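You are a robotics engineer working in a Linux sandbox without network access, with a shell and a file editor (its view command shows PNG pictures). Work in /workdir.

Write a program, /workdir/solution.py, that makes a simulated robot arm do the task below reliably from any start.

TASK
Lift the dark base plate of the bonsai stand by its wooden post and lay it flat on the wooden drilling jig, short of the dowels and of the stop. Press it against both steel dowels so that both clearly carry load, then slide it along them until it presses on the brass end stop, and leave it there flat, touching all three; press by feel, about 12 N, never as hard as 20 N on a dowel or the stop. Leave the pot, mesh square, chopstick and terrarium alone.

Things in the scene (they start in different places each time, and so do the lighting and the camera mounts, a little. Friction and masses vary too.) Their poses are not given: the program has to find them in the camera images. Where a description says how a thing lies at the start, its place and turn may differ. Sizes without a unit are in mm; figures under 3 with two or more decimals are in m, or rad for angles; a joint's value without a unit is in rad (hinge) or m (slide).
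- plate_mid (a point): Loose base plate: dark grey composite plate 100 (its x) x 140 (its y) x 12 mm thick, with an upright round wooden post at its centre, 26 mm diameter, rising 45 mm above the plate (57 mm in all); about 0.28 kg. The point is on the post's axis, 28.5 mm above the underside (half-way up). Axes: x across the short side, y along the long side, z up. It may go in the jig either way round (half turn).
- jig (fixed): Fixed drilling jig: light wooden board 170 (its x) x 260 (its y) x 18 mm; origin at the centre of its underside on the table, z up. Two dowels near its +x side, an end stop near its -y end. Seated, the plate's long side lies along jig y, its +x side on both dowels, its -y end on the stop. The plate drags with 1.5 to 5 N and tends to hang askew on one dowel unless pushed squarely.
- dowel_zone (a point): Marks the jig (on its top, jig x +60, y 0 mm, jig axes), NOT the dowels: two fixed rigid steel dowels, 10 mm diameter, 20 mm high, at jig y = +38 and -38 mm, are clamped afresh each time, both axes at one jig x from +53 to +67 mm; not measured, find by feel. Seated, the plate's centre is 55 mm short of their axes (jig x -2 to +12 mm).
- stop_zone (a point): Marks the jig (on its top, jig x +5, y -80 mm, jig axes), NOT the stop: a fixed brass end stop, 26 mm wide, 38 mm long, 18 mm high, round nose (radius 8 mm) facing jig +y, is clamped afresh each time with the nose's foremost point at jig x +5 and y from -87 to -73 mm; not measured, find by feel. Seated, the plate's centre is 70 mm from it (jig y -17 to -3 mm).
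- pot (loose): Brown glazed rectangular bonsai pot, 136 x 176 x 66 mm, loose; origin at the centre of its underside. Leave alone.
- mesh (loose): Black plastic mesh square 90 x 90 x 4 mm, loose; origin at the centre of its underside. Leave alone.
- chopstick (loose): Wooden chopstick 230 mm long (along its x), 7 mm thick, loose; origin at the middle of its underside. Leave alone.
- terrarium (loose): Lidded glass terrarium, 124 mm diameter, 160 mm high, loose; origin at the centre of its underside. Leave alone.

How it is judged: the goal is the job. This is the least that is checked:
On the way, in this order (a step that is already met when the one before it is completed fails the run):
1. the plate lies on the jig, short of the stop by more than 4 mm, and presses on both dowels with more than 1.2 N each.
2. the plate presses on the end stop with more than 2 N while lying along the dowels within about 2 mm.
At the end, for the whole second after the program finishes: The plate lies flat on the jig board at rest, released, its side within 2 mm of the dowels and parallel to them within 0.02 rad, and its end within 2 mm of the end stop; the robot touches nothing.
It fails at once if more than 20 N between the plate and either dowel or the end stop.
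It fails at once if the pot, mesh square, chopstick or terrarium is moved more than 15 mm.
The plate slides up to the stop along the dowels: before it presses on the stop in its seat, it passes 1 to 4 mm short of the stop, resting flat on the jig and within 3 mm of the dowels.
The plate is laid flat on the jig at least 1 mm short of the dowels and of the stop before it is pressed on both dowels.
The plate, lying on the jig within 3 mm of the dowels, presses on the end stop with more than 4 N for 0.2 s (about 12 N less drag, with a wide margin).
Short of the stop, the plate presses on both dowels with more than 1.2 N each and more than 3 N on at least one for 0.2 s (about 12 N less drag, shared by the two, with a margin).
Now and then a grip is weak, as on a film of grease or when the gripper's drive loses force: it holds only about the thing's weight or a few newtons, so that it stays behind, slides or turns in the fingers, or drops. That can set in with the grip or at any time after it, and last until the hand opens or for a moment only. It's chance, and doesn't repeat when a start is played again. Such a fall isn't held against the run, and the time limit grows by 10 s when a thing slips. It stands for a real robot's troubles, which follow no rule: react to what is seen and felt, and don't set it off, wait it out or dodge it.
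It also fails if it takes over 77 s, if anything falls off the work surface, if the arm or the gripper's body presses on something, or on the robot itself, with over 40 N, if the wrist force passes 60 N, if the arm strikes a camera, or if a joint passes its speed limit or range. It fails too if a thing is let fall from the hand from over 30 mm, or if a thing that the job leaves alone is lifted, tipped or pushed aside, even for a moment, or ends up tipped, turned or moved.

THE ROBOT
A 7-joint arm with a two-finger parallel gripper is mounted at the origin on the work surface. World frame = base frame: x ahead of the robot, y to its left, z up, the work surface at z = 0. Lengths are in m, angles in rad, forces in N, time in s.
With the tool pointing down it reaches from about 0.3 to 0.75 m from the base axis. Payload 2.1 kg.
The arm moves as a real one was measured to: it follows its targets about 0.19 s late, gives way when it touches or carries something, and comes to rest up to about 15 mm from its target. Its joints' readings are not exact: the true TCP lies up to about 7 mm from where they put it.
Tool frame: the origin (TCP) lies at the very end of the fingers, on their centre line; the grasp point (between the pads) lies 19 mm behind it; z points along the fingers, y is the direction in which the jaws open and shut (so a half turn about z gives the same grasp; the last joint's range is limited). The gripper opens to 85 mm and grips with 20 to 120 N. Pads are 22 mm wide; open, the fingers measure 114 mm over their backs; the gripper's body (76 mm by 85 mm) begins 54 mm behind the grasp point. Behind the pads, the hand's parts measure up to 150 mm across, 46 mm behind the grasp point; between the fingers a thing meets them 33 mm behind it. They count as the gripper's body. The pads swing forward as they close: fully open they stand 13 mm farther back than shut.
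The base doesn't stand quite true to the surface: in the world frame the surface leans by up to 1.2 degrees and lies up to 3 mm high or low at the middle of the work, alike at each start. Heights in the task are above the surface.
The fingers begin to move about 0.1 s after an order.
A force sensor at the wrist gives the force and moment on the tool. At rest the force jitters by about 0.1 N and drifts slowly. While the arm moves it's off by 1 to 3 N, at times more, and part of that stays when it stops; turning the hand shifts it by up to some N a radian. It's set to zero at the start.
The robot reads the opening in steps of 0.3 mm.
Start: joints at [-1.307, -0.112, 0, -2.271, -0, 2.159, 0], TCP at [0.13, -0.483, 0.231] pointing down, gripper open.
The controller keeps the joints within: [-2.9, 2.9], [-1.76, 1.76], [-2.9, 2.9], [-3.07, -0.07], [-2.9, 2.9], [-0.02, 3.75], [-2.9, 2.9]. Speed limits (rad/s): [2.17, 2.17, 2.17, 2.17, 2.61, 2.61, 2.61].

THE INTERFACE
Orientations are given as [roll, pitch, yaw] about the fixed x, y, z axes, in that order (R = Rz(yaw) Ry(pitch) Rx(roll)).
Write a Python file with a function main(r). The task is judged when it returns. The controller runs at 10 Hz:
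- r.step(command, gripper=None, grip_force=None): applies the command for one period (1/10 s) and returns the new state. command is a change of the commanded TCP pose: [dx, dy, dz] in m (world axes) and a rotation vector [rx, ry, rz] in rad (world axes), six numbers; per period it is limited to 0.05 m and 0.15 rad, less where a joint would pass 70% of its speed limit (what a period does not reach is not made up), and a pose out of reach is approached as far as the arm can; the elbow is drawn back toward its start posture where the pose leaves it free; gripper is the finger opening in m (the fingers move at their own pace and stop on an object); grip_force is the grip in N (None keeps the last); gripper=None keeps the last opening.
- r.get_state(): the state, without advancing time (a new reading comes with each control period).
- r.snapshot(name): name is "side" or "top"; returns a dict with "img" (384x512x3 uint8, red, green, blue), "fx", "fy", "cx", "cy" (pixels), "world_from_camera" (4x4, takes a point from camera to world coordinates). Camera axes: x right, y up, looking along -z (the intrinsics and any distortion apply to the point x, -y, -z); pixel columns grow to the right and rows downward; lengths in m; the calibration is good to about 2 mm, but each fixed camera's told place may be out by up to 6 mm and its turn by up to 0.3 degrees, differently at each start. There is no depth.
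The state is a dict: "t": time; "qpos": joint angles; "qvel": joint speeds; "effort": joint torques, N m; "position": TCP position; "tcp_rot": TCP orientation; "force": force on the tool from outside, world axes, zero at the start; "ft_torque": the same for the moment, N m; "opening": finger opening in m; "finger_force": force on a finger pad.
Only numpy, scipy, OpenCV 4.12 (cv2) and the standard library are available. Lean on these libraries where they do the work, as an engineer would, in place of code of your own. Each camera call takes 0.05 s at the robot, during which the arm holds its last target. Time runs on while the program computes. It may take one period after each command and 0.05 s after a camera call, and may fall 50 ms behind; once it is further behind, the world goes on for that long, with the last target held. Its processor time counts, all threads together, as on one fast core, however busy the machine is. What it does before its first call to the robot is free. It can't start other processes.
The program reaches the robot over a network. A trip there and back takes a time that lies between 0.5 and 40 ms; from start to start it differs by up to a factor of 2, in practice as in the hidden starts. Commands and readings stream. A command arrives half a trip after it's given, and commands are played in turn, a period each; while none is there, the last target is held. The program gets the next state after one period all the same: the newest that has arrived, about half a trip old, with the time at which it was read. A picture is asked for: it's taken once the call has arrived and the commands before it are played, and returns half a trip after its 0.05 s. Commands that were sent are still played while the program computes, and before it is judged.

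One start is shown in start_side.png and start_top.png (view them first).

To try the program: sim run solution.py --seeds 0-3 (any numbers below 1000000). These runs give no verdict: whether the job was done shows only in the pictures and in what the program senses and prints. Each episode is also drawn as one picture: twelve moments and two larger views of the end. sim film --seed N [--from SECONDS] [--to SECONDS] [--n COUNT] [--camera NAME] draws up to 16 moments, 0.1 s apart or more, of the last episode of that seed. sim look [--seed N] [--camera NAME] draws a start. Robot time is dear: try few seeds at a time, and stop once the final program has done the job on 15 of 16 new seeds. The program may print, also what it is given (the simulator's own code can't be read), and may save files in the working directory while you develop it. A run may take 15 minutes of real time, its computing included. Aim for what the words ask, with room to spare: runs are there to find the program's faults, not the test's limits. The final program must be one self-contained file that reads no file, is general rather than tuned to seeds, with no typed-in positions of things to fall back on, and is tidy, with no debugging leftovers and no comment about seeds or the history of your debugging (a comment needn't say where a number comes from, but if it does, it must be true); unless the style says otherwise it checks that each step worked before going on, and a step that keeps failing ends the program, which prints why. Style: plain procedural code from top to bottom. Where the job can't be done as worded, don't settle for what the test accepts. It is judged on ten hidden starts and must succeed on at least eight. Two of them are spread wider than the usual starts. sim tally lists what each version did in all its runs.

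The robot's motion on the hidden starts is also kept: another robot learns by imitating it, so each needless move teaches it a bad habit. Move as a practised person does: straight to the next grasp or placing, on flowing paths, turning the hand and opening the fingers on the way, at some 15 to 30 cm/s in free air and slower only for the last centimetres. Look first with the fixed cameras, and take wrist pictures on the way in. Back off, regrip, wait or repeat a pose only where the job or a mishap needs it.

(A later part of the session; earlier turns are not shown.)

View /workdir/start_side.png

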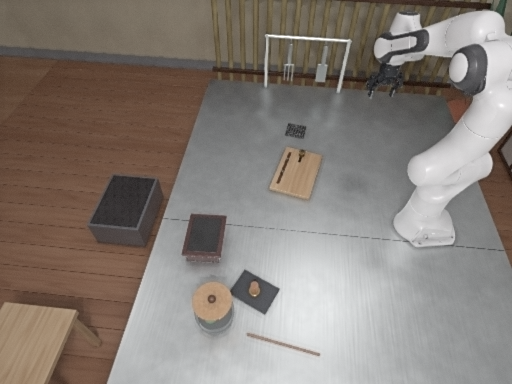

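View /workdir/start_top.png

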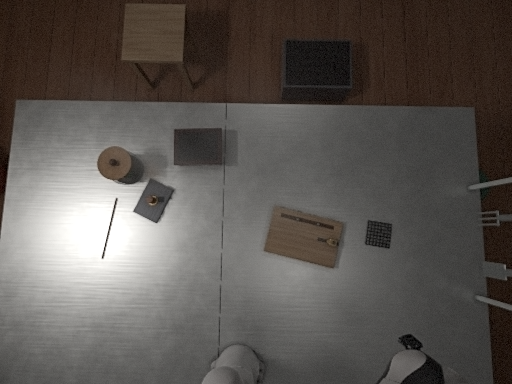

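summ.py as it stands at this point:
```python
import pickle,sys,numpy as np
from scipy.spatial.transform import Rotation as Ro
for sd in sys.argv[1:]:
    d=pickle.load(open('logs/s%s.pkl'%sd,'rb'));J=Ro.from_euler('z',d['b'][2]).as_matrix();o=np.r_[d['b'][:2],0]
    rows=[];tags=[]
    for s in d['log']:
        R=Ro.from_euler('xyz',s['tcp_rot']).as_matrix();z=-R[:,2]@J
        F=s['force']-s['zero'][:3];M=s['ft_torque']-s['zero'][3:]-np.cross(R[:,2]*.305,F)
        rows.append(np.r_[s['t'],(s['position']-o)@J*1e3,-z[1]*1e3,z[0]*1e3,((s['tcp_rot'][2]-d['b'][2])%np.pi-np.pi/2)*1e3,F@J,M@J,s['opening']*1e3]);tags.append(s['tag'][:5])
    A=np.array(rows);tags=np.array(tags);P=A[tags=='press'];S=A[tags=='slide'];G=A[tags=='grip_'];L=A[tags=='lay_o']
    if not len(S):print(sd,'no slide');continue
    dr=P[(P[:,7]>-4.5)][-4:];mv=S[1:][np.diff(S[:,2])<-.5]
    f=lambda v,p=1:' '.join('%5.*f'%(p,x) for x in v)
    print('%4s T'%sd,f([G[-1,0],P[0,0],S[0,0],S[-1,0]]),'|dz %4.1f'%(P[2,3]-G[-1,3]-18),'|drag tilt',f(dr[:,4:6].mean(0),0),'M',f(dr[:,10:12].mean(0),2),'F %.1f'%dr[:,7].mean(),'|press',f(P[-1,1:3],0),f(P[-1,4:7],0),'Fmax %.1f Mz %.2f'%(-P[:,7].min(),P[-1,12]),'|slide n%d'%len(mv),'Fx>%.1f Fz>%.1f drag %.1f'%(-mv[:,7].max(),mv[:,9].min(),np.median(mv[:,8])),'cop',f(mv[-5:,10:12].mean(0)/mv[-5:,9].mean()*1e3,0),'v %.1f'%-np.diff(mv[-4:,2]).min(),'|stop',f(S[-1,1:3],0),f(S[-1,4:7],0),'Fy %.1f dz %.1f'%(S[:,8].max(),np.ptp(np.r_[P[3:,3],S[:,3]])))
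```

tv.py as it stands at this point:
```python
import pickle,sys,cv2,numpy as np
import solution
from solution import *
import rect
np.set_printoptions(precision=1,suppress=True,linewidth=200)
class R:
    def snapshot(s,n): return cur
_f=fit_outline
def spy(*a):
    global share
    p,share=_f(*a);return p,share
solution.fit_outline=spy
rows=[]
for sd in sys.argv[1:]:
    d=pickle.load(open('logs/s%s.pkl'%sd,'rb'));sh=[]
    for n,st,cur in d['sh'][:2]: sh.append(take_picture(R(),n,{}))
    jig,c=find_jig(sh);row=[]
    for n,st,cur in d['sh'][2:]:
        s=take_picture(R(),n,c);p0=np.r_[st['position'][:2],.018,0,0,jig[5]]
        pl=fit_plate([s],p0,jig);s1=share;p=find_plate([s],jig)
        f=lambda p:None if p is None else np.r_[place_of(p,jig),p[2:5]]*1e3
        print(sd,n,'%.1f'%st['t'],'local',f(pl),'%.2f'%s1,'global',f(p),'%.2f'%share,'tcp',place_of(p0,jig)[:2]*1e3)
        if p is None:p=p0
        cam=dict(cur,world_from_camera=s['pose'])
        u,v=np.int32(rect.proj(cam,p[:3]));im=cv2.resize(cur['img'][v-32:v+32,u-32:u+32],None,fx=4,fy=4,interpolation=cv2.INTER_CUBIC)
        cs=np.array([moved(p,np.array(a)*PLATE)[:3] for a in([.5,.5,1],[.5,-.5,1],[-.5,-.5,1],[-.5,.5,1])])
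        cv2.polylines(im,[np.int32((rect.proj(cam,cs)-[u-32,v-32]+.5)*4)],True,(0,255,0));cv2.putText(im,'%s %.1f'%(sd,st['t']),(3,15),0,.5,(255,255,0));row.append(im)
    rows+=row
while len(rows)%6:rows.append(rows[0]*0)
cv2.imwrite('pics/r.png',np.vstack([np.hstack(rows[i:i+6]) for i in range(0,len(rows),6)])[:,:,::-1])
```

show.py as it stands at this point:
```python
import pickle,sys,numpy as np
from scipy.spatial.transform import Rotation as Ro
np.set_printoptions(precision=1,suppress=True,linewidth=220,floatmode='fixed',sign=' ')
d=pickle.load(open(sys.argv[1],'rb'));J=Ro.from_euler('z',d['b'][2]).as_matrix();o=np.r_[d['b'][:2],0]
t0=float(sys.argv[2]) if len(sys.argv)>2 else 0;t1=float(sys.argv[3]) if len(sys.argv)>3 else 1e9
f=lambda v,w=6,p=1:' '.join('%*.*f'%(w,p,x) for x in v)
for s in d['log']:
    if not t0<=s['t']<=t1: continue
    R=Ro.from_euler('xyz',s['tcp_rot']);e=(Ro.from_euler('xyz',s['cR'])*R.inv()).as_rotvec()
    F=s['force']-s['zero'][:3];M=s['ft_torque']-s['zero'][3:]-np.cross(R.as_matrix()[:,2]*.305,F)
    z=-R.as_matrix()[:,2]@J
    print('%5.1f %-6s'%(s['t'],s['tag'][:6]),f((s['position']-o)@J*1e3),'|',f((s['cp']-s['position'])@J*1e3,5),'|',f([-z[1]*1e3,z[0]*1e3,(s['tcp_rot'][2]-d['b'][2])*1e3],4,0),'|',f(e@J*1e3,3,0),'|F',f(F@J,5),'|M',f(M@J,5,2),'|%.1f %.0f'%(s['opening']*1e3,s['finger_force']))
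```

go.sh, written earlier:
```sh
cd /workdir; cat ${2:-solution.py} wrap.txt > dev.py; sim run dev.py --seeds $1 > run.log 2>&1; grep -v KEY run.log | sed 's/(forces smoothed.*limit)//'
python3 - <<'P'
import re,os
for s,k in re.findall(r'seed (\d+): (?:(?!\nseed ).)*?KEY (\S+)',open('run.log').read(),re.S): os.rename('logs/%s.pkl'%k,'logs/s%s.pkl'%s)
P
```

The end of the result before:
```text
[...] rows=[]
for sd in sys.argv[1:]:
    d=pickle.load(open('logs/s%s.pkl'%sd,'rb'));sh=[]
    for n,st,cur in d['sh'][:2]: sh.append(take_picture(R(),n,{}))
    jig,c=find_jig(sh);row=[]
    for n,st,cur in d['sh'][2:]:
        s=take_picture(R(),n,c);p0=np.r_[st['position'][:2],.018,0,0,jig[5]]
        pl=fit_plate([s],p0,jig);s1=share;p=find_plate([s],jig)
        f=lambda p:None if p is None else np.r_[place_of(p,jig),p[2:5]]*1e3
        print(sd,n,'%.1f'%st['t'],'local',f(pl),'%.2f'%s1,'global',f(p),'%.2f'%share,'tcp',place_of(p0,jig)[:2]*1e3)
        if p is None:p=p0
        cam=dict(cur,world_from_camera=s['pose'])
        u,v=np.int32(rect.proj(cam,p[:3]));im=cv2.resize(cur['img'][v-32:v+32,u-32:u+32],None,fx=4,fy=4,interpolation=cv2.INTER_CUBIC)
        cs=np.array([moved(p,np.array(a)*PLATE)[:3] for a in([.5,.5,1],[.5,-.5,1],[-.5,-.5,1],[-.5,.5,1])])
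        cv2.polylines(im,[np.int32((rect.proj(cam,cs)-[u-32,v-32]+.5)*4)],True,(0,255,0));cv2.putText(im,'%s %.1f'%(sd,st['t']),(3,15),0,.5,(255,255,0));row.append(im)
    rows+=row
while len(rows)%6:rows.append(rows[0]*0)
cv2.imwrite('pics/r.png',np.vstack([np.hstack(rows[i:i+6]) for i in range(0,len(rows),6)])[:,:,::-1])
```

```bash
cd /workdir && bash go.sh 400-407 && python3 summ.py $(seq 400 407) && python3 tv.py $(seq 400 407)
```

```text
seed 400: ran (17.27 s, 0.21 s of it while the program computed)
  peaks : {'wrist_N': 15.42, 'joint_speed': 0.36}
  printed:
    Done: the plate lies against both dowels and the stop.
seed 401: ran (20.92 s, 0.3 s of it while the program computed)
  peaks : {'wrist_N': 15.72, 'joint_speed': 0.43}
  printed:
    Attempt 1 failed at 6.4 s: the grip lost its force.
    Done: the plate lies against both dowels and the stop.
seed 402: ran (18.28 s, 0.22 s of it while the program computed)
  peaks : {'wrist_N': 16.2, 'joint_speed': 0.33}
  printed:
    Done: the plate lies against both dowels and the stop.
seed 403: ran (18.17 s, 0.23 s of it while the program computed)
  peaks : {'wrist_N': 15.04, 'joint_speed': 0.37}
  printed:
    Done: the plate lies against both dowels and the stop.
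seed 404: ran (17.85 s, 0.19 s of it while the program computed)
  peaks : {'wrist_N': 16.31, 'joint_speed': 0.36}
  printed:
    Done: the plate lies against both dowels and the stop.
seed 405: ran (21.02 s, 0.32 s of it while the program computed)
  peaks : {'wrist_N': 16.56, 'joint_speed': 0.36}
  printed:
    Attempt 1 failed at 6.1 s: the grip lost its force.
    Done: the plate lies against both dowels and the stop.
seed 406: ran (18.85 s, 0.2 s of it while the program computed)
  peaks : {'wrist_N': 16.96, 'joint_speed': 0.38}
  printed:
    Done: the plate lies against both dowels and the stop.
seed 407: ran (17.47 s, 0.2 s of it while the program computed)
  peaks : {'wrist_N': 21.08, 'joint_speed': 0.51}
  printed:
    Done: the plate lies against both dowels and the stop.
seed 400 drawn, picture: /workdir/pics/film_172_400.png
seed 401 drawn, picture: /workdir/pics/film_172_401.png
seed 402 drawn, picture: /workdir/pics/film_172_402.png
seed 403 drawn, picture: /workdir/pics/film_172_403.png
seed 404 drawn, picture: /workdir/pics/film_172_404.png
seed 405 drawn, picture: /workdir/pics/film_172_405.png
seed 406 drawn, picture: /workdir/pics/film_172_406.png
seed 407 drawn, picture: /workdir/pics/film_172_407.png
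8 run
 400 T   4.8   8.2  10.7  14.3 |dz -0.2 |drag tilt     2   -23 M -0.02  0.47 F -2.4 |press     4    11     7    -0    -5 Fmax 11.2 Mz -0.08 |slide n15 Fx>7.2 Fz>6.3 drag 3.6 cop    12   -28 v 1.4 |stop     4   -13    -3   -12    -8 Fy 12.4 dz 0.8
 401 T   8.2  11.9  14.4  18.0 |dz  1.5 |drag tilt     7   -16 M  0.04  0.02 F -2.3 |press    15    14    15    -3     3 Fmax 12.1 Mz -0.11 |slide n20 Fx>6.2 Fz>6.1 drag 3.4 cop    -6    20 v 1.4 |stop    14   -15    -2   -17     2 Fy 11.6 dz 0.8
 402 T   5.2   8.8  11.9  15.3 |dz -1.8 |drag tilt    -4   -16 M  0.02 -0.23 F -2.7 |press    20    14     1    -7     3 Fmax 13.5 Mz -0.11 |slide n16 Fx>5.5 Fz>5.8 drag 2.5 cop     1    31 v 1.3 |stop    20   -11    -4   -20     2 Fy 12.7 dz 1.7
 403 T   6.2   9.5  11.9  15.2 |dz -3.6 |drag tilt   -11   -14 M  0.03  0.11 F -1.8 |press    10    12    -6    -7   -11 Fmax 11.4 Mz -0.09 |slide n22 Fx>6.8 Fz>6.1 drag 3.8 cop   -24    34 v 0.7 |stop    10   -17   -20   -13   -11 Fy 11.6 dz 0.4
 404 T   5.9   9.3  11.5  14.9 |dz -4.2 |drag tilt    -4   -13 M -0.01  0.08 F -2.1 |press     9    13     3    -7    -8 Fmax 11.5 Mz -0.01 |slide n18 Fx>6.7 Fz>5.8 drag 3.3 cop    -1    20 v 1.5 |stop     9   -14    -9   -16    -6 Fy 13.4 dz 0.4
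 405 T   8.3  12.2  14.5  18.1 |dz -1.7 |drag tilt   -10   -19 M  0.26  0.32 F -2.2 |press    10    10     8    -6   -13 Fmax 12.5 Mz -0.06 |slide n22 Fx>7.2 Fz>6.3 drag 3.1 cop    17    22 v 1.5 |stop     9   -20   -10    -4   -14 Fy 11.5 dz 0.5
 406 T   6.2  10.1  12.4  15.9 |dz -2.9 |drag tilt    -6   -22 M  0.24  0.31 F -1.5 |press    12    13     5    -6   -10 Fmax 12.8 Mz -0.11 |slide n20 Fx>6.3 Fz>6.3 drag 3.3 cop     3     7 v 1.5 |stop    11   -16    -8    -9    -9 Fy 11.7 dz 0.6
 407 T   5.2   8.4  10.8  14.5 |dz -1.7 |drag tilt    -6   -21 M -0.26  0.43 F -1.9 |press    -1    10    -9    -5    19 Fmax 11.7 Mz -0.18 |slide n17 Fx>6.5 Fz>4.7 drag 2.7 cop   -22   -17 v 1.7 |stop    -1   -18   -17   -17    14 Fy 13.5 dz 0.8
400 side 8.1 local [-14.9  12.7   6.2  18.    0.    0. ] 0.67 global [-15.   12.7   6.3  18.    0.    0. ] 0.68 tcp [-12.9  11.4]
400 side 16.0 local [ 2.8 -9.6 -0.9 18.   0.   0. ] 0.74 global [ 2.8 -9.8 -2.  18.   0.   0. ] 0.78 tcp [  7.8 -13. ]
401 side 7.2 local None 0.14 global [-170.8  328.  1314.8    0.     0.     0. ] 0.81 tcp [-168.5  325.7]
401 side 11.8 local [-17.6  13.6  -8.9  18.    0.    0. ] 0.75 global [-17.7  13.6  -7.6  18.    0.    0. ] 0.75 tcp [-12.8  12.5]
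401 side 19.6 local [ 10.4 -12.7  -6.8  18.    0.    0. ] 0.77 global [ 10.4 -12.9  -6.7  18.    0.    0. ] 0.80 tcp [ 18.2 -15.4]
402 side 8.7 local [-22.1  10.8   8.2  18.    0.    0. ] 0.58 global [-22.1  10.9   8.1  18.    0.    0. ] 0.57 tcp [-12.   12.3]
402 side 17.0 local [ 10.9 -10.5   3.7  18.    0.    0. ] 0.68 global [ 11.  -10.8   1.7  18.    0.    0. ] 0.74 tcp [ 24.1 -10.6]
403 side 9.4 local [-21.3  15.2  -2.6  18.    0.    0. ] 0.58 global [-21.3  15.3  -2.2  18.    0.    0. ] 0.57 tcp [-16.6  13.2]
403 side 16.9 local [  8.  -14.    6.3  18.    0.    0. ] 0.76 global [  8.1 -14.    4.8  18.    0.    0. ] 0.76 tcp [ 14.4 -17.9]
404 side 9.2 local [-24.9  12.1 -27.5  18.    0.    0. ] 0.59 global [-24.9  11.9 -24.9  18.    0.    0. ] 0.61 tcp [-18.   13.9]
404 side 16.5 local [  4.  -15.1  17.3  18.    0.    0. ] 0.88 global [  4.1 -15.2  17.5  18.    0.    0. ] 0.88 tcp [ 14.  -14.5]
405 side 6.9 local [111.  429.7 112.7   0.    0.    0. ] 0.50 global [110.  438.2 112.1   0.    0.    0. ] 0.61 tcp [118.7 434.7]
405 side 12.1 local [-16.7  12.3   5.9  18.    0.    0. ] 0.73 global [-16.6  12.6   8.7  18.    0.    0. ] 0.73 tcp [-13.5  10.7]
405 side 19.7 local [  7.1 -15.5   7.5  18.    0.    0. ] 0.72 global [  7.1 -15.6   5.3  18.    0.    0. ] 0.72 tcp [ 13.6 -21.3]
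406 side 10.0 local [-13.8  14.   11.2  18.    0.    0. ] 0.66 global [-13.9  13.6  12.8  18.    0.    0. ] 0.65 tcp [-13.4  12.2]
406 side 17.6 local [12.3 -9.7 27.5 18.   0.   0. ] 0.74 global [12.2 -9.8 26.7 18.   0.   0. ] 0.74 tcp [ 15.6 -15.8]
407 side 8.3 local [-15.1  14.9  16.8  18.    0.    0. ] 0.74 global [-15.1  14.9  17.2  18.    0.    0. ] 0.74 tcp [-15.4  12.7]
407 side 16.2 local [ -0.6 -10.3  16.6  18.    0.    0. ] 0.68 global [ -0.6 -10.2  16.7  18.    0.    0. ] 0.65 tcp [  3.4 -18.4]
```

```bash
cd /workdir && python3 show.py logs/s407.pkl 7.5 15.5; echo; python3 show.py logs/s406.pkl 11.5 17.5
```

View /workdir/pics/film_172_406.png

View /workdir/pics/r.png

```text
  7.5 lay_on  -22.2   15.5   74.7 |   7.7  -0.6 -20.8 |   -4  -13 1594 |  13 -13   8 |F  -1.5   1.0   0.5 |M -0.31 -0.50 -0.02 |24.2 79
  7.6 lay_on  -22.3   15.5   62.4 |   8.9  -1.2 -14.3 |   -4  -11 1596 |  13 -15   5 |F  -1.3   0.5  -0.2 |M -0.16 -0.43 -0.02 |24.2 79
  7.7 lay_on  -22.5   15.7   52.7 |  10.3  -1.9  -7.8 |   -4   -9 1597 |  13 -18   3 |F  -1.2   0.5   0.5 |M -0.16 -0.38 -0.01 |24.2 79
  7.8 lay_on  -22.1   15.6   46.3 |  11.1  -2.4  -2.8 |   -4   -8 1597 |  13 -20   2 |F  -1.1   1.5   0.1 |M -0.44 -0.37 -0.02 |24.2 79
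  7.9 lay_on  -20.8   15.1   42.9 |  11.0  -2.5  -0.5 |   -4   -7 1596 |  13 -21   2 |F  -1.8   1.6   1.5 |M -0.41 -0.53 -0.01 |24.2 79
  8.0 lay_on  -18.3   14.2   42.7 |   9.3  -2.0  -1.4 |   -4  -11 1595 |  14 -18   1 |F  -1.0   1.0   0.9 |M -0.30 -0.35 -0.02 |24.2 79
  8.1 lay_on  -16.8   13.5   42.6 |   8.1  -1.6  -2.7 |   -4  -12 1594 |  13 -17   1 |F  -1.4   1.1   1.5 |M -0.35 -0.44 -0.02 |24.2 79
  8.2 lay_on  -15.8   12.9   42.4 |   7.0  -1.1  -4.3 |   -4  -13 1593 |  13 -17   1 |F  -1.3   1.0   2.9 |M -0.37 -0.25 -0.05 |24.2 79
  8.4 press_  -15.0   12.6   42.3 |   8.3  -0.8  -5.2 |   -4  -14 1592 |  10 -16  -2 |F  -0.5   0.2   3.6 |M -0.18  0.17 -0.05 |24.2 79
  8.5 press_  -14.7   12.5   42.3 |   9.9  -0.7  -6.2 |   -4  -15 1592 |   6 -16  -7 |F  -0.6   0.3   3.6 |M -0.25  0.24 -0.06 |24.2 79
  8.6 press_  -13.7   12.2   42.2 |  12.0  -0.4  -7.1 |   -4  -16 1592 |   4 -16 -11 |F  -0.9   0.1   4.3 |M -0.26  0.23 -0.06 |24.2 79
  8.7 press_  -12.0   11.8   42.1 |  12.2  -0.0  -8.0 |   -5  -17 1592 |   2 -15 -15 |F  -0.8   0.1   4.8 |M -0.28  0.32 -0.07 |24.2 79
  8.8 press_   -9.6   11.4   42.1 |  11.8   0.5  -9.0 |   -5  -19 1591 |   0 -10 -18 |F  -0.8  -0.1   5.6 |M -0.28  0.45 -0.06 |24.2 79
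  8.9 press_   -6.9   10.9   42.2 |  11.1   0.9  -9.7 |   -6  -21 1587 |  -1  -3 -18 |F  -1.0  -0.1   6.0 |M -0.28  0.45 -0.05 |24.2 79
  9.0 press_   -4.0   10.5   42.4 |  10.2   1.3 -10.2 |   -7  -24 1582 |  -2   6 -17 |F  -1.4  -0.1   7.3 |M -0.28  0.40 -0.03 |24.2 79
  9.1 press_   -1.6   10.3   42.3 |   9.8   1.5  -9.6 |   -7  -25 1577 |  -3  15 -14 |F  -5.2  -0.4  12.0 |M -0.19  0.72  0.10 |24.2 80
  9.2 press_   -1.6   10.3   42.2 |  11.8   1.5  -8.5 |   -6  -21 1576 |  -5  17 -14 |F  -4.4  -0.4   8.6 |M -0.20  0.44  0.18 |24.2 80
  9.3 press_   -1.5   10.3   42.1 |  14.8   1.5  -8.4 |   -7  -14 1575 |  -7  10 -14 |F  -6.7  -0.7   8.9 |M -0.14 -0.12  0.19 |24.2 80
  9.4 press_   -1.4   10.2   42.2 |  17.7   1.6  -8.5 |   -7   -9 1574 |  -8  -0  -8 |F  -8.3  -0.7   9.5 |M -0.11 -0.39  0.23 |24.2 80
  9.5 press_   -1.3   10.2   42.4 |  19.7   1.7  -8.7 |   -8   -6 1575 |  -8 -11  -3 |F  -9.7  -0.4  10.3 |M -0.12 -0.45  0.19 |24.2 80
  9.6 press_   -1.2   10.1   42.5 |  21.0   1.7  -8.8 |   -9   -5 1577 |  -7 -19   1 |F -10.3  -0.6  10.3 |M -0.02 -0.53  0.17 |24.2 80
  9.7 press_   -1.2   10.0   42.5 |  22.0   1.8  -8.8 |   -9   -5 1578 |  -6 -25   6 |F -10.3  -0.7  10.2 |M -0.06 -0.48  0.17 |24.2 80
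  9.8 press_   -1.2   10.0   42.5 |  23.0   1.8  -8.8 |  -10   -5 1579 |  -5 -30  10 |F -10.3  -1.0   9.9 |M -0.06 -0.49  0.15 |24.2 80
  9.9 press_   -1.1   10.0   42.5 |  24.0   1.8  -8.8 |  -10   -5 1580 |  -4 -34  15 |F -10.6  -1.3  10.0 |M -0.01 -0.53  0.14 |24.2 80
 10.0 press_   -1.1   10.0   42.5 |  24.8   1.8  -8.8 |  -11   -5 1581 |  -4 -37  20 |F -10.6  -1.6   9.9 |M  0.03 -0.48  0.14 |24.2 80
 10.1 press_   -1.1   10.0   42.5 |  25.6   1.8  -8.8 |  -11   -5 1581 |  -3 -40  24 |F -10.9  -2.0  10.1 |M  0.09 -0.52  0.11 |24.2 80
 10.2 press_   -1.1   10.0   42.5 |  26.3   1.8  -8.8 |  -11   -5 1583 |  -3 -43  28 |F -11.2  -2.1  10.0 |M  0.08 -0.55  0.05 |24.2 80
 10.3 press_   -1.1   10.0   42.5 |  26.7   1.9  -8.8 |  -11   -5 1586 |  -3 -45  30 |F -11.1  -1.9  10.1 |M  0.03 -0.48 -0.02 |24.2 80
 10.4 press_   -1.1    9.9   42.5 |  27.3   1.9  -8.8 |  -11   -5 1588 |  -3 -46  30 |F -11.3  -1.9  10.1 |M  0.04 -0.52 -0.09 |24.2 80
 10.5 press_   -1.1    9.9   42.5 |  27.7   1.9  -8.8 |  -10   -5 1589 |  -4 -48  31 |F -11.5  -1.9  10.2 |M  0.03 -0.53 -0.15 |24.2 80
 10.6 press_   -1.0    9.9   42.5 |  28.0   1.9  -8.8 |  -10   -5 1590 |  -4 -49  31 |F -11.5  -1.8  10.4 |M  0.01 -0.48 -0.17 |24.2 80
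 10.7 press_   -1.0    9.9   42.5 |  28.3   1.9  -8.8 |   -9   -5 1590 |  -5 -50  30 |F -11.7  -1.8  10.4 |M -0.01 -0.50 -0.18 |24.2 80
 10.8 slide_   -1.0    9.9   42.5 |  27.3  -0.5  -8.8 |   -9   -5 1590 |  -7 -50  30 |F -11.9  -1.7  10.6 |M -0.02 -0.52 -0.19 |24.2 80
 10.9 slide_   -1.0    9.9   42.5 |  26.3  -2.9  -8.8 |   -9   -5 1591 |  -9 -49  30 |F -11.9  -0.7  10.6 |M -0.07 -0.56 -0.19 |24.2 80
 11.0 slide_   -1.1    9.8   42.5 |  25.3  -5.1  -8.8 |   -9   -5 1591 | -12 -48  30 |F -11.8   0.2  10.5 |M -0.09 -0.59 -0.20 |24.2 80
 11.1 slide_   -1.1    9.7   42.5 |  24.3  -7.4  -8.8 |  -10   -5 1592 | -15 -47  29 |F -11.3   1.2  10.6 |M -0.16 -0.51 -0.23 |24.2 80
 11.2 slide_   -1.1    9.6   42.5 |  23.4  -9.7  -8.8 |  -10   -5 1593 | -18 -46  28 |F -11.3   2.3  10.6 |M -0.17 -0.53 -0.26 |24.2 80
 11.3 slide_   -1.1    9.5   42.5 |  22.4 -11.9  -8.8 |  -11   -5 1594 | -21 -44  26 |F -11.3   3.4  10.8 |M -0.24 -0.60 -0.29 |24.2 80
 11.4 slide_   -1.1    9.4   42.5 |  21.4 -14.1  -8.8 |  -12   -5 1596 | -23 -43  25 |F -11.1   3.6  11.0 |M -0.15 -0.59 -0.34 |24.2 80
 11.5 slide_   -1.2    9.1   42.5 |  20.5 -16.0  -8.8 |  -13   -4 1597 | -25 -42  23 |F -10.6   3.8  10.6 |M -0.13 -0.56 -0.34 |24.2 80
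 11.6 slide_   -1.3    8.0   42.5 |  19.6 -17.1  -8.8 |  -15   -4 1599 | -26 -40  22 |F  -9.6   3.8   9.4 |M -0.13 -0.47 -0.29 |24.2 80
 11.7 slide_   -1.5    6.4   42.5 |  18.8 -17.1  -7.8 |  -17   -5 1600 | -24 -40  18 |F  -9.0   3.3   9.3 |M  0.06 -0.44 -0.24 |24.2 80
 11.8 slide_   -1.5    4.6   42.5 |  18.2 -16.4  -6.8 |  -19   -6 1599 | -21 -39  15 |F  -8.3   3.0   8.3 |M  0.12 -0.40 -0.21 |24.2 80
 11.9 slide_   -1.5    2.8   42.4 |  18.0 -15.7  -5.7 |  -20   -7 1596 | -17 -39  15 |F  -7.3   2.7   7.3 |M  0.17 -0.28 -0.16 |24.2 80
 12.0 slide_   -1.4    0.9   42.3 |  18.3 -14.9  -5.1 |  -20   -9 1593 | -14 -38  16 |F  -6.9   2.6   6.6 |M  0.14 -0.32 -0.13 |24.2 79
 12.1 slide_   -1.4   -1.0   42.3 |  18.9 -14.0  -5.0 |  -20  -10 1590 | -10 -37  17 |F  -6.7   2.7   6.2 |M  0.06 -0.35 -0.10 |24.2 79
 12.2 slide_   -1.4   -3.0   42.2 |  19.7 -12.9  -5.1 |  -21  -11 1590 |  -6 -38  15 |F  -6.5   2.6   6.2 |M  0.12 -0.26 -0.09 |24.2 79
 12.3 slide_   -1.4   -5.0   42.2 |  20.6 -11.8  -5.3 |  -21  -11 1590 |  -2 -40  14 |F  -7.0   2.9   6.3 |M  0.07 -0.27 -0.07 |24.2 79
 12.4 slide_   -1.4   -6.9   42.2 |  21.2 -10.8  -5.4 |  -21  -12 1590 |   1 -42  12 |F  -7.5   2.7   6.8 |M  0.16 -0.33 -0.07 |24.2 79
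 12.5 slide_   -1.4   -8.6   42.2 |  21.5 -10.1  -5.2 |  -21  -12 1590 |   5 -44   9 |F  -7.3   2.6   7.1 |M  0.22 -0.21 -0.08 |24.2 79
 12.6 slide_   -1.4   -9.9   42.1 |  21.9 -10.0  -4.8 |  -20  -12 1590 |   7 -47   7 |F  -7.5   2.9   6.6 |M  0.07 -0.29 -0.08 |24.2 79
 12.7 slide_   -1.4  -11.3   42.1 |  22.2 -10.0  -4.8 |  -19  -13 1589 |   7 -49   5 |F  -7.4   2.7   6.7 |M  0.06 -0.21 -0.07 |24.2 79
 12.8 slide_   -1.4  -12.7   42.1 |  22.6  -9.9  -4.7 |  -17  -14 1588 |   6 -50   4 |F  -7.3   2.7   6.8 |M -0.04 -0.10 -0.04 |24.2 79
 12.9 slide_   -1.4  -14.2   42.1 |  23.0  -9.7  -4.5 |  -15  -15 1587 |   4 -51   2 |F  -7.3   2.4   7.0 |M  0.05 -0.01 -0.01 |24.2 79
 13.0 slide_   -1.3  -15.5   42.1 |  23.3  -9.7  -4.2 |  -15  -16 1586 |   3 -51   1 |F  -8.0   4.2   7.7 |M -0.08  0.04  0.01 |24.2 79
 13.1 slide_   -1.3  -15.5   42.1 |  23.4 -11.2  -3.4 |  -14  -16 1586 |   1 -51  -1 |F  -8.1   4.0   8.0 |M -0.19  0.06  0.03 |24.2 79
 13.2 slide_   -1.3  -15.5   42.1 |  23.3 -13.6  -3.5 |  -13  -16 1586 |  -4 -51  -1 |F  -8.3   4.5   7.7 |M -0.17  0.01  0.04 |24.2 79
 13.3 slide_   -1.3  -15.5   42.1 |  23.1 -15.9  -3.5 |  -13  -16 1586 |  -8 -51  -1 |F  -8.2   5.2   7.8 |M -0.24  0.05  0.04 |24.2 79
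 13.4 slide_   -1.3  -15.6   42.1 |  23.0 -18.3  -3.5 |  -13  -16 1586 | -12 -51  -1 |F  -8.2   5.7   7.7 |M -0.26  0.02  0.04 |24.2 79
 13.5 slide_   -1.3  -15.6   42.1 |  22.9 -20.6  -3.5 |  -13  -16 1586 | -17 -51  -1 |F  -7.9   6.5   7.6 |M -0.32  0.11  0.04 |24.2 79
 13.6 slide_   -1.3  -15.6   42.1 |  23.0 -23.0  -3.5 |  -13  -16 1586 | -21 -51  -1 |F  -8.1   6.9   7.4 |M -0.31  0.02  0.04 |24.2 79
 13.7 slide_   -1.3  -15.7   42.1 |  22.9 -25.3  -3.5 |  -13  -16 1586 | -25 -51  -1 |F  -8.1   7.6   7.3 |M -0.37  0.05  0.04 |24.2 79
 13.8 slide_   -1.3  -15.7   42.2 |  22.9 -27.7  -3.5 |  -13  -16 1585 | -30 -51  -0 |F  -8.2   8.3   7.5 |M -0.42  0.06  0.04 |24.2 79
 13.9 slide_   -1.1  -17.1   41.9 |  22.6 -28.4  -3.2 |  -14  -17 1583 | -33 -49   2 |F  -7.8   4.7   4.7 |M -0.35 -0.09  0.04 |25.2 36
 14.0 slide_   -1.1  -18.2   41.7 |  22.7 -28.7  -4.1 |  -15  -18 1582 | -34 -48   0 |F -12.8  10.3  12.1 |M -0.42 -0.49  0.09 |24.2 78
 14.1 slide_   -1.1  -18.2   41.7 |  21.7 -29.7  -3.1 |  -15  -18 1582 | -37 -48  -4 |F -12.7  10.3  12.1 |M -0.27 -0.47  0.10 |24.2 78
 14.2 slide_   -1.1  -18.2   41.7 |  20.7 -30.7  -3.1 |  -15  -18 1582 | -40 -47  -4 |F -12.6  10.9  12.1 |M -0.32 -0.47  0.10 |24.2 78
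 14.3 slide_   -1.1  -18.3   41.7 |  19.7 -31.3  -3.1 |  -15  -18 1582 | -43 -46  -4 |F -12.5  11.6  12.3 |M -0.31 -0.50  0.06 |24.2 78
 14.4 slide_   -1.1  -18.3   41.7 |  18.7 -31.5  -3.1 |  -16  -18 1584 | -44 -45  -6 |F -12.2  12.9  12.2 |M -0.37 -0.50  0.01 |24.2 78
 14.5 slide_   -1.1  -18.4   41.7 |  17.7 -30.9  -3.1 |  -17  -17 1585 | -44 -44  -7 |F -12.1  13.5  12.6 |M -0.42 -0.54 -0.04 |24.2 78
 14.6 let_go   -1.1  -18.3   41.7 |  13.3 -23.2  -2.3 |  -17  -17 1586 | -33 -33  -6 |F -12.1  13.2  12.6 |M -0.38 -0.51 -0.07 |24.2 78
 14.7 let_go   -1.2  -18.2   41.7 |   8.0 -14.0  -1.3 |  -17  -17 1586 | -19 -20  -4 |F -10.6  10.6  11.7 |M -0.25 -0.45 -0.08 |24.2 78
 14.8 let_go   -1.3  -18.0   41.7 |   3.7  -6.5  -0.5 |  -17  -17 1586 |  -8  -9  -3 |F  -8.0   6.9   9.6 |M -0.07 -0.31 -0.08 |24.2 78
 14.9 let_go   -1.4  -17.9   41.6 |   1.2  -2.0  -0.0 |  -17  -17 1586 |  -2  -3  -2 |F  -6.0   3.7   8.1 |M  0.07 -0.23 -0.09 |24.2 78
 15.0 let_go   -1.5  -17.8   41.6 |   1.2  -2.1  -0.0 |  -17  -17 1586 |  -2  -3  -2 |F  -4.9   2.0   6.9 |M  0.11 -0.21 -0.09 |24.2 78
 15.1 let_go   -1.5  -17.7   41.4 |   1.3  -2.2   0.1 |  -17  -17 1586 |  -2  -3  -2 |F   0.4  -0.5   2.4 |M  0.19  0.14  0.00 |35.0 0
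 15.2 let_go   -1.5  -17.7   41.5 |   1.3  -2.2   0.1 |  -17  -17 1586 |  -2  -3  -2 |F   0.2  -0.1   2.1 |M  0.10  0.09  0.00 |50.0 0
 15.3 rise     -1.5  -17.7   41.5 |   1.3  -2.2   2.8 |  -17  -17 1586 |  -2  -3  -2 |F   0.5  -0.3   2.1 |M  0.14  0.17 -0.00 |63.4 0
 15.4 rise     -1.4  -17.7   41.5 |   1.2  -2.2   9.7 |  -17  -17 1586 |  -2  -3  -2 |F   0.3  -0.6   2.0 |M  0.20  0.13  0.00 |64.1 0
 15.5 rise     -0.4  -18.0   42.4 |   0.1  -1.9  20.1 |  -17  -19 1586 |  -1  -1  -2 |F   0.2  -0.7   2.0 |M  0.24  0.11  0.00 |64.1 0

 11.6 press_   11.4   12.5   39.1 |  14.4  -2.8  -7.3 |    3   -5 -1578 |  -8 -11  -5 |F  -6.9   1.2   8.2 |M -0.30 -0.49 -0.17 |24.2 79
 11.7 press_   11.5   12.5   39.2 |  17.3  -2.8  -7.3 |    3   -5 -1579 |  -9 -18  -6 |F  -7.8   1.1   8.4 |M -0.27 -0.52 -0.12 |24.2 79
 11.8 press_   11.6   12.5   39.2 |  19.8  -2.8  -7.4 |    2   -5 -1580 |  -9 -24  -5 |F  -8.7   1.1   8.3 |M -0.27 -0.52 -0.09 |24.2 80
 11.9 press_   11.7   12.5   39.2 |  21.7  -2.8  -7.4 |    2   -5 -1580 | -10 -30  -5 |F  -9.6   1.1   8.9 |M -0.27 -0.51 -0.08 |24.2 80
 12.0 press_   11.7   12.5   39.2 |  23.1  -2.8  -7.4 |    3   -6 -1581 | -11 -35  -4 |F -10.7   1.2   9.5 |M -0.25 -0.61 -0.07 |24.2 80
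 12.1 press_   11.7   12.5   39.2 |  23.9  -2.8  -7.4 |    3   -6 -1581 | -12 -38  -3 |F -11.4   1.5  10.6 |M -0.31 -0.57 -0.09 |24.2 80
 12.2 press_   11.7   12.5   39.2 |  24.2  -2.9  -7.3 |    4   -6 -1580 | -13 -40  -2 |F -12.2   1.8  11.3 |M -0.38 -0.65 -0.11 |24.2 80
 12.3 press_   11.7   12.5   39.2 |  24.1  -2.9  -7.3 |    5   -6 -1580 | -14 -42  -2 |F -12.8   2.1  12.2 |M -0.42 -0.72 -0.11 |24.2 80
 12.4 slide_   11.7   12.5   39.2 |  23.1  -5.3  -7.3 |    5   -6 -1580 | -17 -43  -2 |F -12.8   2.3  12.9 |M -0.42 -0.65 -0.12 |24.2 80
 12.5 slide_   11.7   12.5   39.1 |  22.2  -7.6  -7.3 |    5   -6 -1580 | -20 -42  -2 |F -12.9   3.3  13.1 |M -0.49 -0.74 -0.13 |24.2 80
 12.6 slide_   11.7   12.4   39.1 |  21.2  -9.9  -7.2 |    5   -6 -1580 | -23 -42  -3 |F -12.2   4.2  12.8 |M -0.58 -0.71 -0.13 |24.2 80
 12.7 slide_   11.6   12.3   39.1 |  20.2 -12.1  -7.2 |    5   -6 -1580 | -27 -41  -3 |F -11.9   4.8  13.0 |M -0.53 -0.74 -0.13 |24.2 80
 12.8 slide_   11.6   12.0   39.2 |  19.3 -14.2  -7.2 |    4   -6 -1579 | -29 -40  -3 |F  -9.7   4.5  10.6 |M -0.51 -0.57 -0.14 |24.2 80
 12.9 slide_   11.5   10.8   39.2 |  18.3 -15.2  -7.2 |    1   -6 -1579 | -30 -38  -4 |F  -7.8   3.3   7.8 |M -0.30 -0.43 -0.12 |24.2 79
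 13.0 slide_   11.5    8.7   39.1 |  18.5 -14.6  -6.4 |   -2   -8 -1579 | -28 -37  -5 |F  -7.0   3.2   6.9 |M -0.23 -0.41 -0.09 |24.2 80
 13.1 slide_   11.5    6.6   39.0 |  19.1 -13.3  -6.1 |   -4   -9 -1580 | -24 -36  -5 |F  -6.3   2.9   6.8 |M -0.10 -0.24 -0.05 |24.2 79
 13.2 slide_   11.5    4.8   39.0 |  20.0 -12.3  -5.9 |   -5  -10 -1582 | -20 -37  -4 |F  -6.9   3.0   7.1 |M -0.05 -0.24  0.02 |24.2 79
 13.3 slide_   11.6    3.8   39.1 |  20.7 -12.3  -5.6 |   -5  -11 -1584 | -18 -38  -2 |F  -7.8   3.1   7.6 |M -0.02 -0.22  0.07 |24.2 79
 13.4 slide_   11.6    3.1   39.1 |  20.8 -13.2  -5.0 |   -4  -11 -1585 | -19 -39  -1 |F  -8.1   3.3   7.6 |M -0.08 -0.19  0.12 |24.2 79
 13.5 slide_   11.6    2.2   39.1 |  20.7 -14.2  -4.3 |   -4  -12 -1586 | -21 -39   1 |F  -7.7   3.4   7.2 |M -0.15 -0.07  0.16 |24.2 79
 13.6 slide_   11.6    0.9   39.1 |  20.9 -14.6  -3.9 |   -4  -12 -1587 | -22 -40   3 |F  -7.2   3.1   6.5 |M -0.04  0.03  0.19 |24.2 79
 13.7 slide_   11.7   -0.8   39.1 |  21.3 -14.3  -3.9 |   -5  -12 -1587 | -22 -41   6 |F  -7.5   3.0   6.4 |M  0.02 -0.02  0.21 |24.2 79
 13.8 slide_   11.7   -2.4   39.1 |  21.6 -13.9  -4.0 |   -6  -13 -1588 | -20 -41   8 |F  -7.9   3.3   6.9 |M -0.00 -0.03  0.22 |24.2 79
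 13.9 slide_   11.7   -3.5   39.1 |  21.7 -14.1  -3.7 |   -7  -13 -1588 | -19 -41   9 |F  -8.2   3.5   7.1 |M  0.00  0.02  0.22 |24.2 79
 14.0 slide_   11.7   -4.5   39.1 |  21.5 -14.5  -3.3 |   -7  -13 -1587 | -19 -40  10 |F  -8.0   3.3   7.1 |M  0.01  0.11  0.20 |24.2 79
 14.1 slide_   11.7   -6.0   39.1 |  21.6 -14.7  -3.0 |   -7  -14 -1587 | -19 -39  11 |F  -7.5   3.2   6.8 |M  0.04  0.26  0.18 |24.2 79
 14.2 slide_   11.7   -7.7   39.1 |  21.8 -14.3  -2.8 |   -7  -15 -1586 | -18 -37  11 |F  -7.8   3.3   7.0 |M  0.03  0.27  0.16 |24.2 79
 14.3 slide_   11.7   -9.4   39.1 |  21.9 -13.8  -2.5 |   -8  -15 -1586 | -16 -35  11 |F  -8.0   3.2   7.1 |M  0.12  0.41  0.15 |24.2 79
 14.4 slide_   11.8  -10.7   39.1 |  21.9 -13.6  -2.2 |   -8  -16 -1586 | -14 -32  11 |F  -8.7   3.6   7.0 |M  0.06  0.35  0.15 |24.2 79
 14.5 slide_   11.7  -11.9   39.1 |  21.5 -13.8  -1.9 |   -8  -16 -1586 | -13 -28  11 |F  -8.4   3.4   6.7 |M  0.07  0.34  0.15 |24.2 79
 14.6 slide_   11.7  -13.2   39.1 |  21.3 -14.0  -1.8 |   -7  -15 -1586 | -13 -26  10 |F  -9.0   3.3   6.3 |M  0.08  0.05  0.16 |24.2 79
 14.7 slide_   11.7  -14.7   39.1 |  20.8 -13.9  -1.9 |   -7  -13 -1586 | -13 -25  10 |F  -9.2   3.4   6.4 |M  0.02 -0.14  0.17 |24.2 79
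 14.8 slide_   11.6  -15.2   39.1 |  20.1 -14.7  -1.9 |   -6  -11 -1586 | -14 -26   9 |F  -9.7   4.9   6.7 |M -0.14 -0.36  0.15 |24.2 79
 14.9 slide_   11.6  -15.2   39.1 |  19.1 -16.7  -1.8 |   -4  -10 -1586 | -18 -28   8 |F  -9.4   5.6   6.8 |M -0.23 -0.36  0.15 |24.2 79
 15.0 slide_   11.6  -15.3   39.1 |  18.3 -19.0  -1.8 |   -4  -10 -1586 | -23 -28   8 |F  -9.3   6.3   6.7 |M -0.26 -0.38  0.17 |24.2 80
 15.1 slide_   11.5  -15.3   39.1 |  17.6 -21.3  -1.8 |   -4  -10 -1586 | -27 -28   8 |F  -8.9   7.1   6.9 |M -0.33 -0.37  0.16 |24.2 80
 15.2 slide_   11.5  -15.4   39.1 |  17.0 -23.6  -1.8 |   -4  -10 -1585 | -31 -28   8 |F  -8.6   7.8   6.8 |M -0.32 -0.36  0.10 |24.2 79
 15.3 slide_   11.5  -15.5   39.1 |  16.7 -25.9  -1.8 |   -5  -10 -1584 | -35 -28   7 |F  -8.0   8.7   6.8 |M -0.34 -0.32  0.07 |24.2 79
 15.4 slide_   11.4  -15.5   39.1 |  16.7 -27.8  -1.8 |   -5  -10 -1584 | -38 -28   6 |F  -7.8   9.4   6.7 |M -0.33 -0.31  0.04 |24.2 79
 15.5 slide_   11.4  -15.6   39.1 |  16.9 -29.3  -1.8 |   -6   -9 -1583 | -41 -28   5 |F  -7.9  10.3   6.6 |M -0.40 -0.37 -0.01 |24.2 79
 15.6 slide_   11.4  -15.6   39.1 |  16.9 -30.3  -1.8 |   -6   -9 -1582 | -43 -28   4 |F  -8.2  11.0   6.7 |M -0.42 -0.42 -0.05 |24.2 79
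 15.7 slide_   11.4  -15.7   39.1 |  16.8 -30.8  -1.8 |   -7   -9 -1581 | -44 -29   3 |F  -8.0  11.2   6.9 |M -0.36 -0.38 -0.07 |24.2 79
 15.8 slide_   11.4  -15.7   39.1 |  16.9 -31.3  -1.8 |   -7   -9 -1580 | -45 -29   3 |F  -8.0  11.5   6.9 |M -0.38 -0.44 -0.11 |24.2 79
 15.9 slide_   11.4  -15.7   39.1 |  16.8 -31.6  -1.8 |   -8   -9 -1580 | -46 -30   2 |F  -7.9  11.7   7.0 |M -0.39 -0.41 -0.12 |24.2 79
 16.0 let_go   11.4  -15.7   39.1 |  12.6 -23.7  -1.4 |   -8   -9 -1579 | -34 -22   1 |F  -8.1  11.4   6.8 |M -0.38 -0.43 -0.15 |24.2 79
 16.1 let_go   11.4  -15.6   39.1 |   7.6 -14.4  -0.8 |   -8   -8 -1579 | -21 -14   0 |F  -8.1   9.1   6.5 |M -0.25 -0.44 -0.14 |24.2 79
 16.2 let_go   11.4  -15.4   39.1 |   3.4  -6.7  -0.3 |   -7   -8 -1579 |  -9  -7  -0 |F  -6.6   5.8   5.7 |M -0.09 -0.39 -0.15 |24.2 79
 16.3 let_go   11.3  -15.2   39.0 |   1.0  -2.1   0.1 |   -7   -8 -1579 |  -3  -2  -1 |F  -6.0   3.6   6.8 |M  0.02 -0.38 -0.14 |24.2 79
 16.4 let_go   11.3  -15.1   38.9 |   1.0  -2.2   0.1 |   -6   -8 -1579 |  -4  -2  -1 |F  -5.3   2.4   7.2 |M  0.04 -0.28 -0.11 |24.2 79
 16.5 let_go   11.3  -14.8   38.7 |   0.9  -2.5   0.3 |   -6   -8 -1579 |  -4  -2  -1 |F  -0.1   0.1   3.0 |M  0.02  0.01 -0.01 |36.3 0
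 16.6 let_go   11.4  -14.7   38.8 |   0.9  -2.6   0.3 |   -6   -8 -1579 |  -4  -2  -1 |F   0.1   0.0   2.7 |M  0.02  0.06  0.00 |51.3 0
 16.7 rise     11.4  -14.7   38.8 |   0.9  -2.5   3.0 |   -6   -8 -1579 |  -4  -2  -1 |F   0.1  -0.1   2.7 |M  0.05  0.07  0.00 |63.8 0
 16.8 rise     11.5  -14.8   38.9 |   0.8  -2.5  10.1 |   -6   -8 -1579 |  -4  -2  -1 |F  -0.2   0.1   2.4 |M -0.02 -0.01  0.00 |64.1 0
 16.9 rise     12.6  -15.3   40.1 |  -0.4  -2.0  20.5 |   -7  -11 -1579 |  -3   1  -1 |F  -0.2  -0.2   2.4 |M  0.08 -0.01  0.00 |64.1 0
 17.0 rise     15.1  -16.4   44.6 |  -3.2  -0.8  32.4 |  -10  -18 -1579 |  -0   8  -1 |F   0.3   0.4   1.0 |M -0.10  0.11  0.01 |64.1 0
 17.1 rise     17.1  -17.0   54.0 |  -5.9   0.2  43.8 |  -11  -22 -1579 |   1  13  -1 |F   0.0  -0.6   1.0 |M  0.20  0.06  0.00 |64.1 0
 17.2 rise     18.0  -17.1   69.5 |  -8.1   0.9  46.9 |  -10  -22 -1579 |   1  15  -1 |F  -0.2   0.0   1.6 |M  0.01  0.00 -0.01 |64.1 0
 17.3 rise     18.4  -17.1   89.7 | -10.0   1.3  40.9 |   -8  -22 -1579 |  -0  16  -1 |F  -0.2  -0.5   3.4 |M  0.17 -0.01  0.00 |64.1 0
 17.4 rise     18.0  -16.7  110.4 | -11.1   1.5  29.7 |   -8  -23 -1579 |  -1  18  -1 |F   0.1  -0.3   2.6 |M  0.11  0.06 -0.01 |64.1 0
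 17.5 rise     16.5  -16.1  127.6 | -11.1   1.3  16.9 |   -8  -24 -1579 |  -0  21  -1 |F   0.7  -0.0   3.3 |M  0.02  0.28 -0.01 |64.1 0
```

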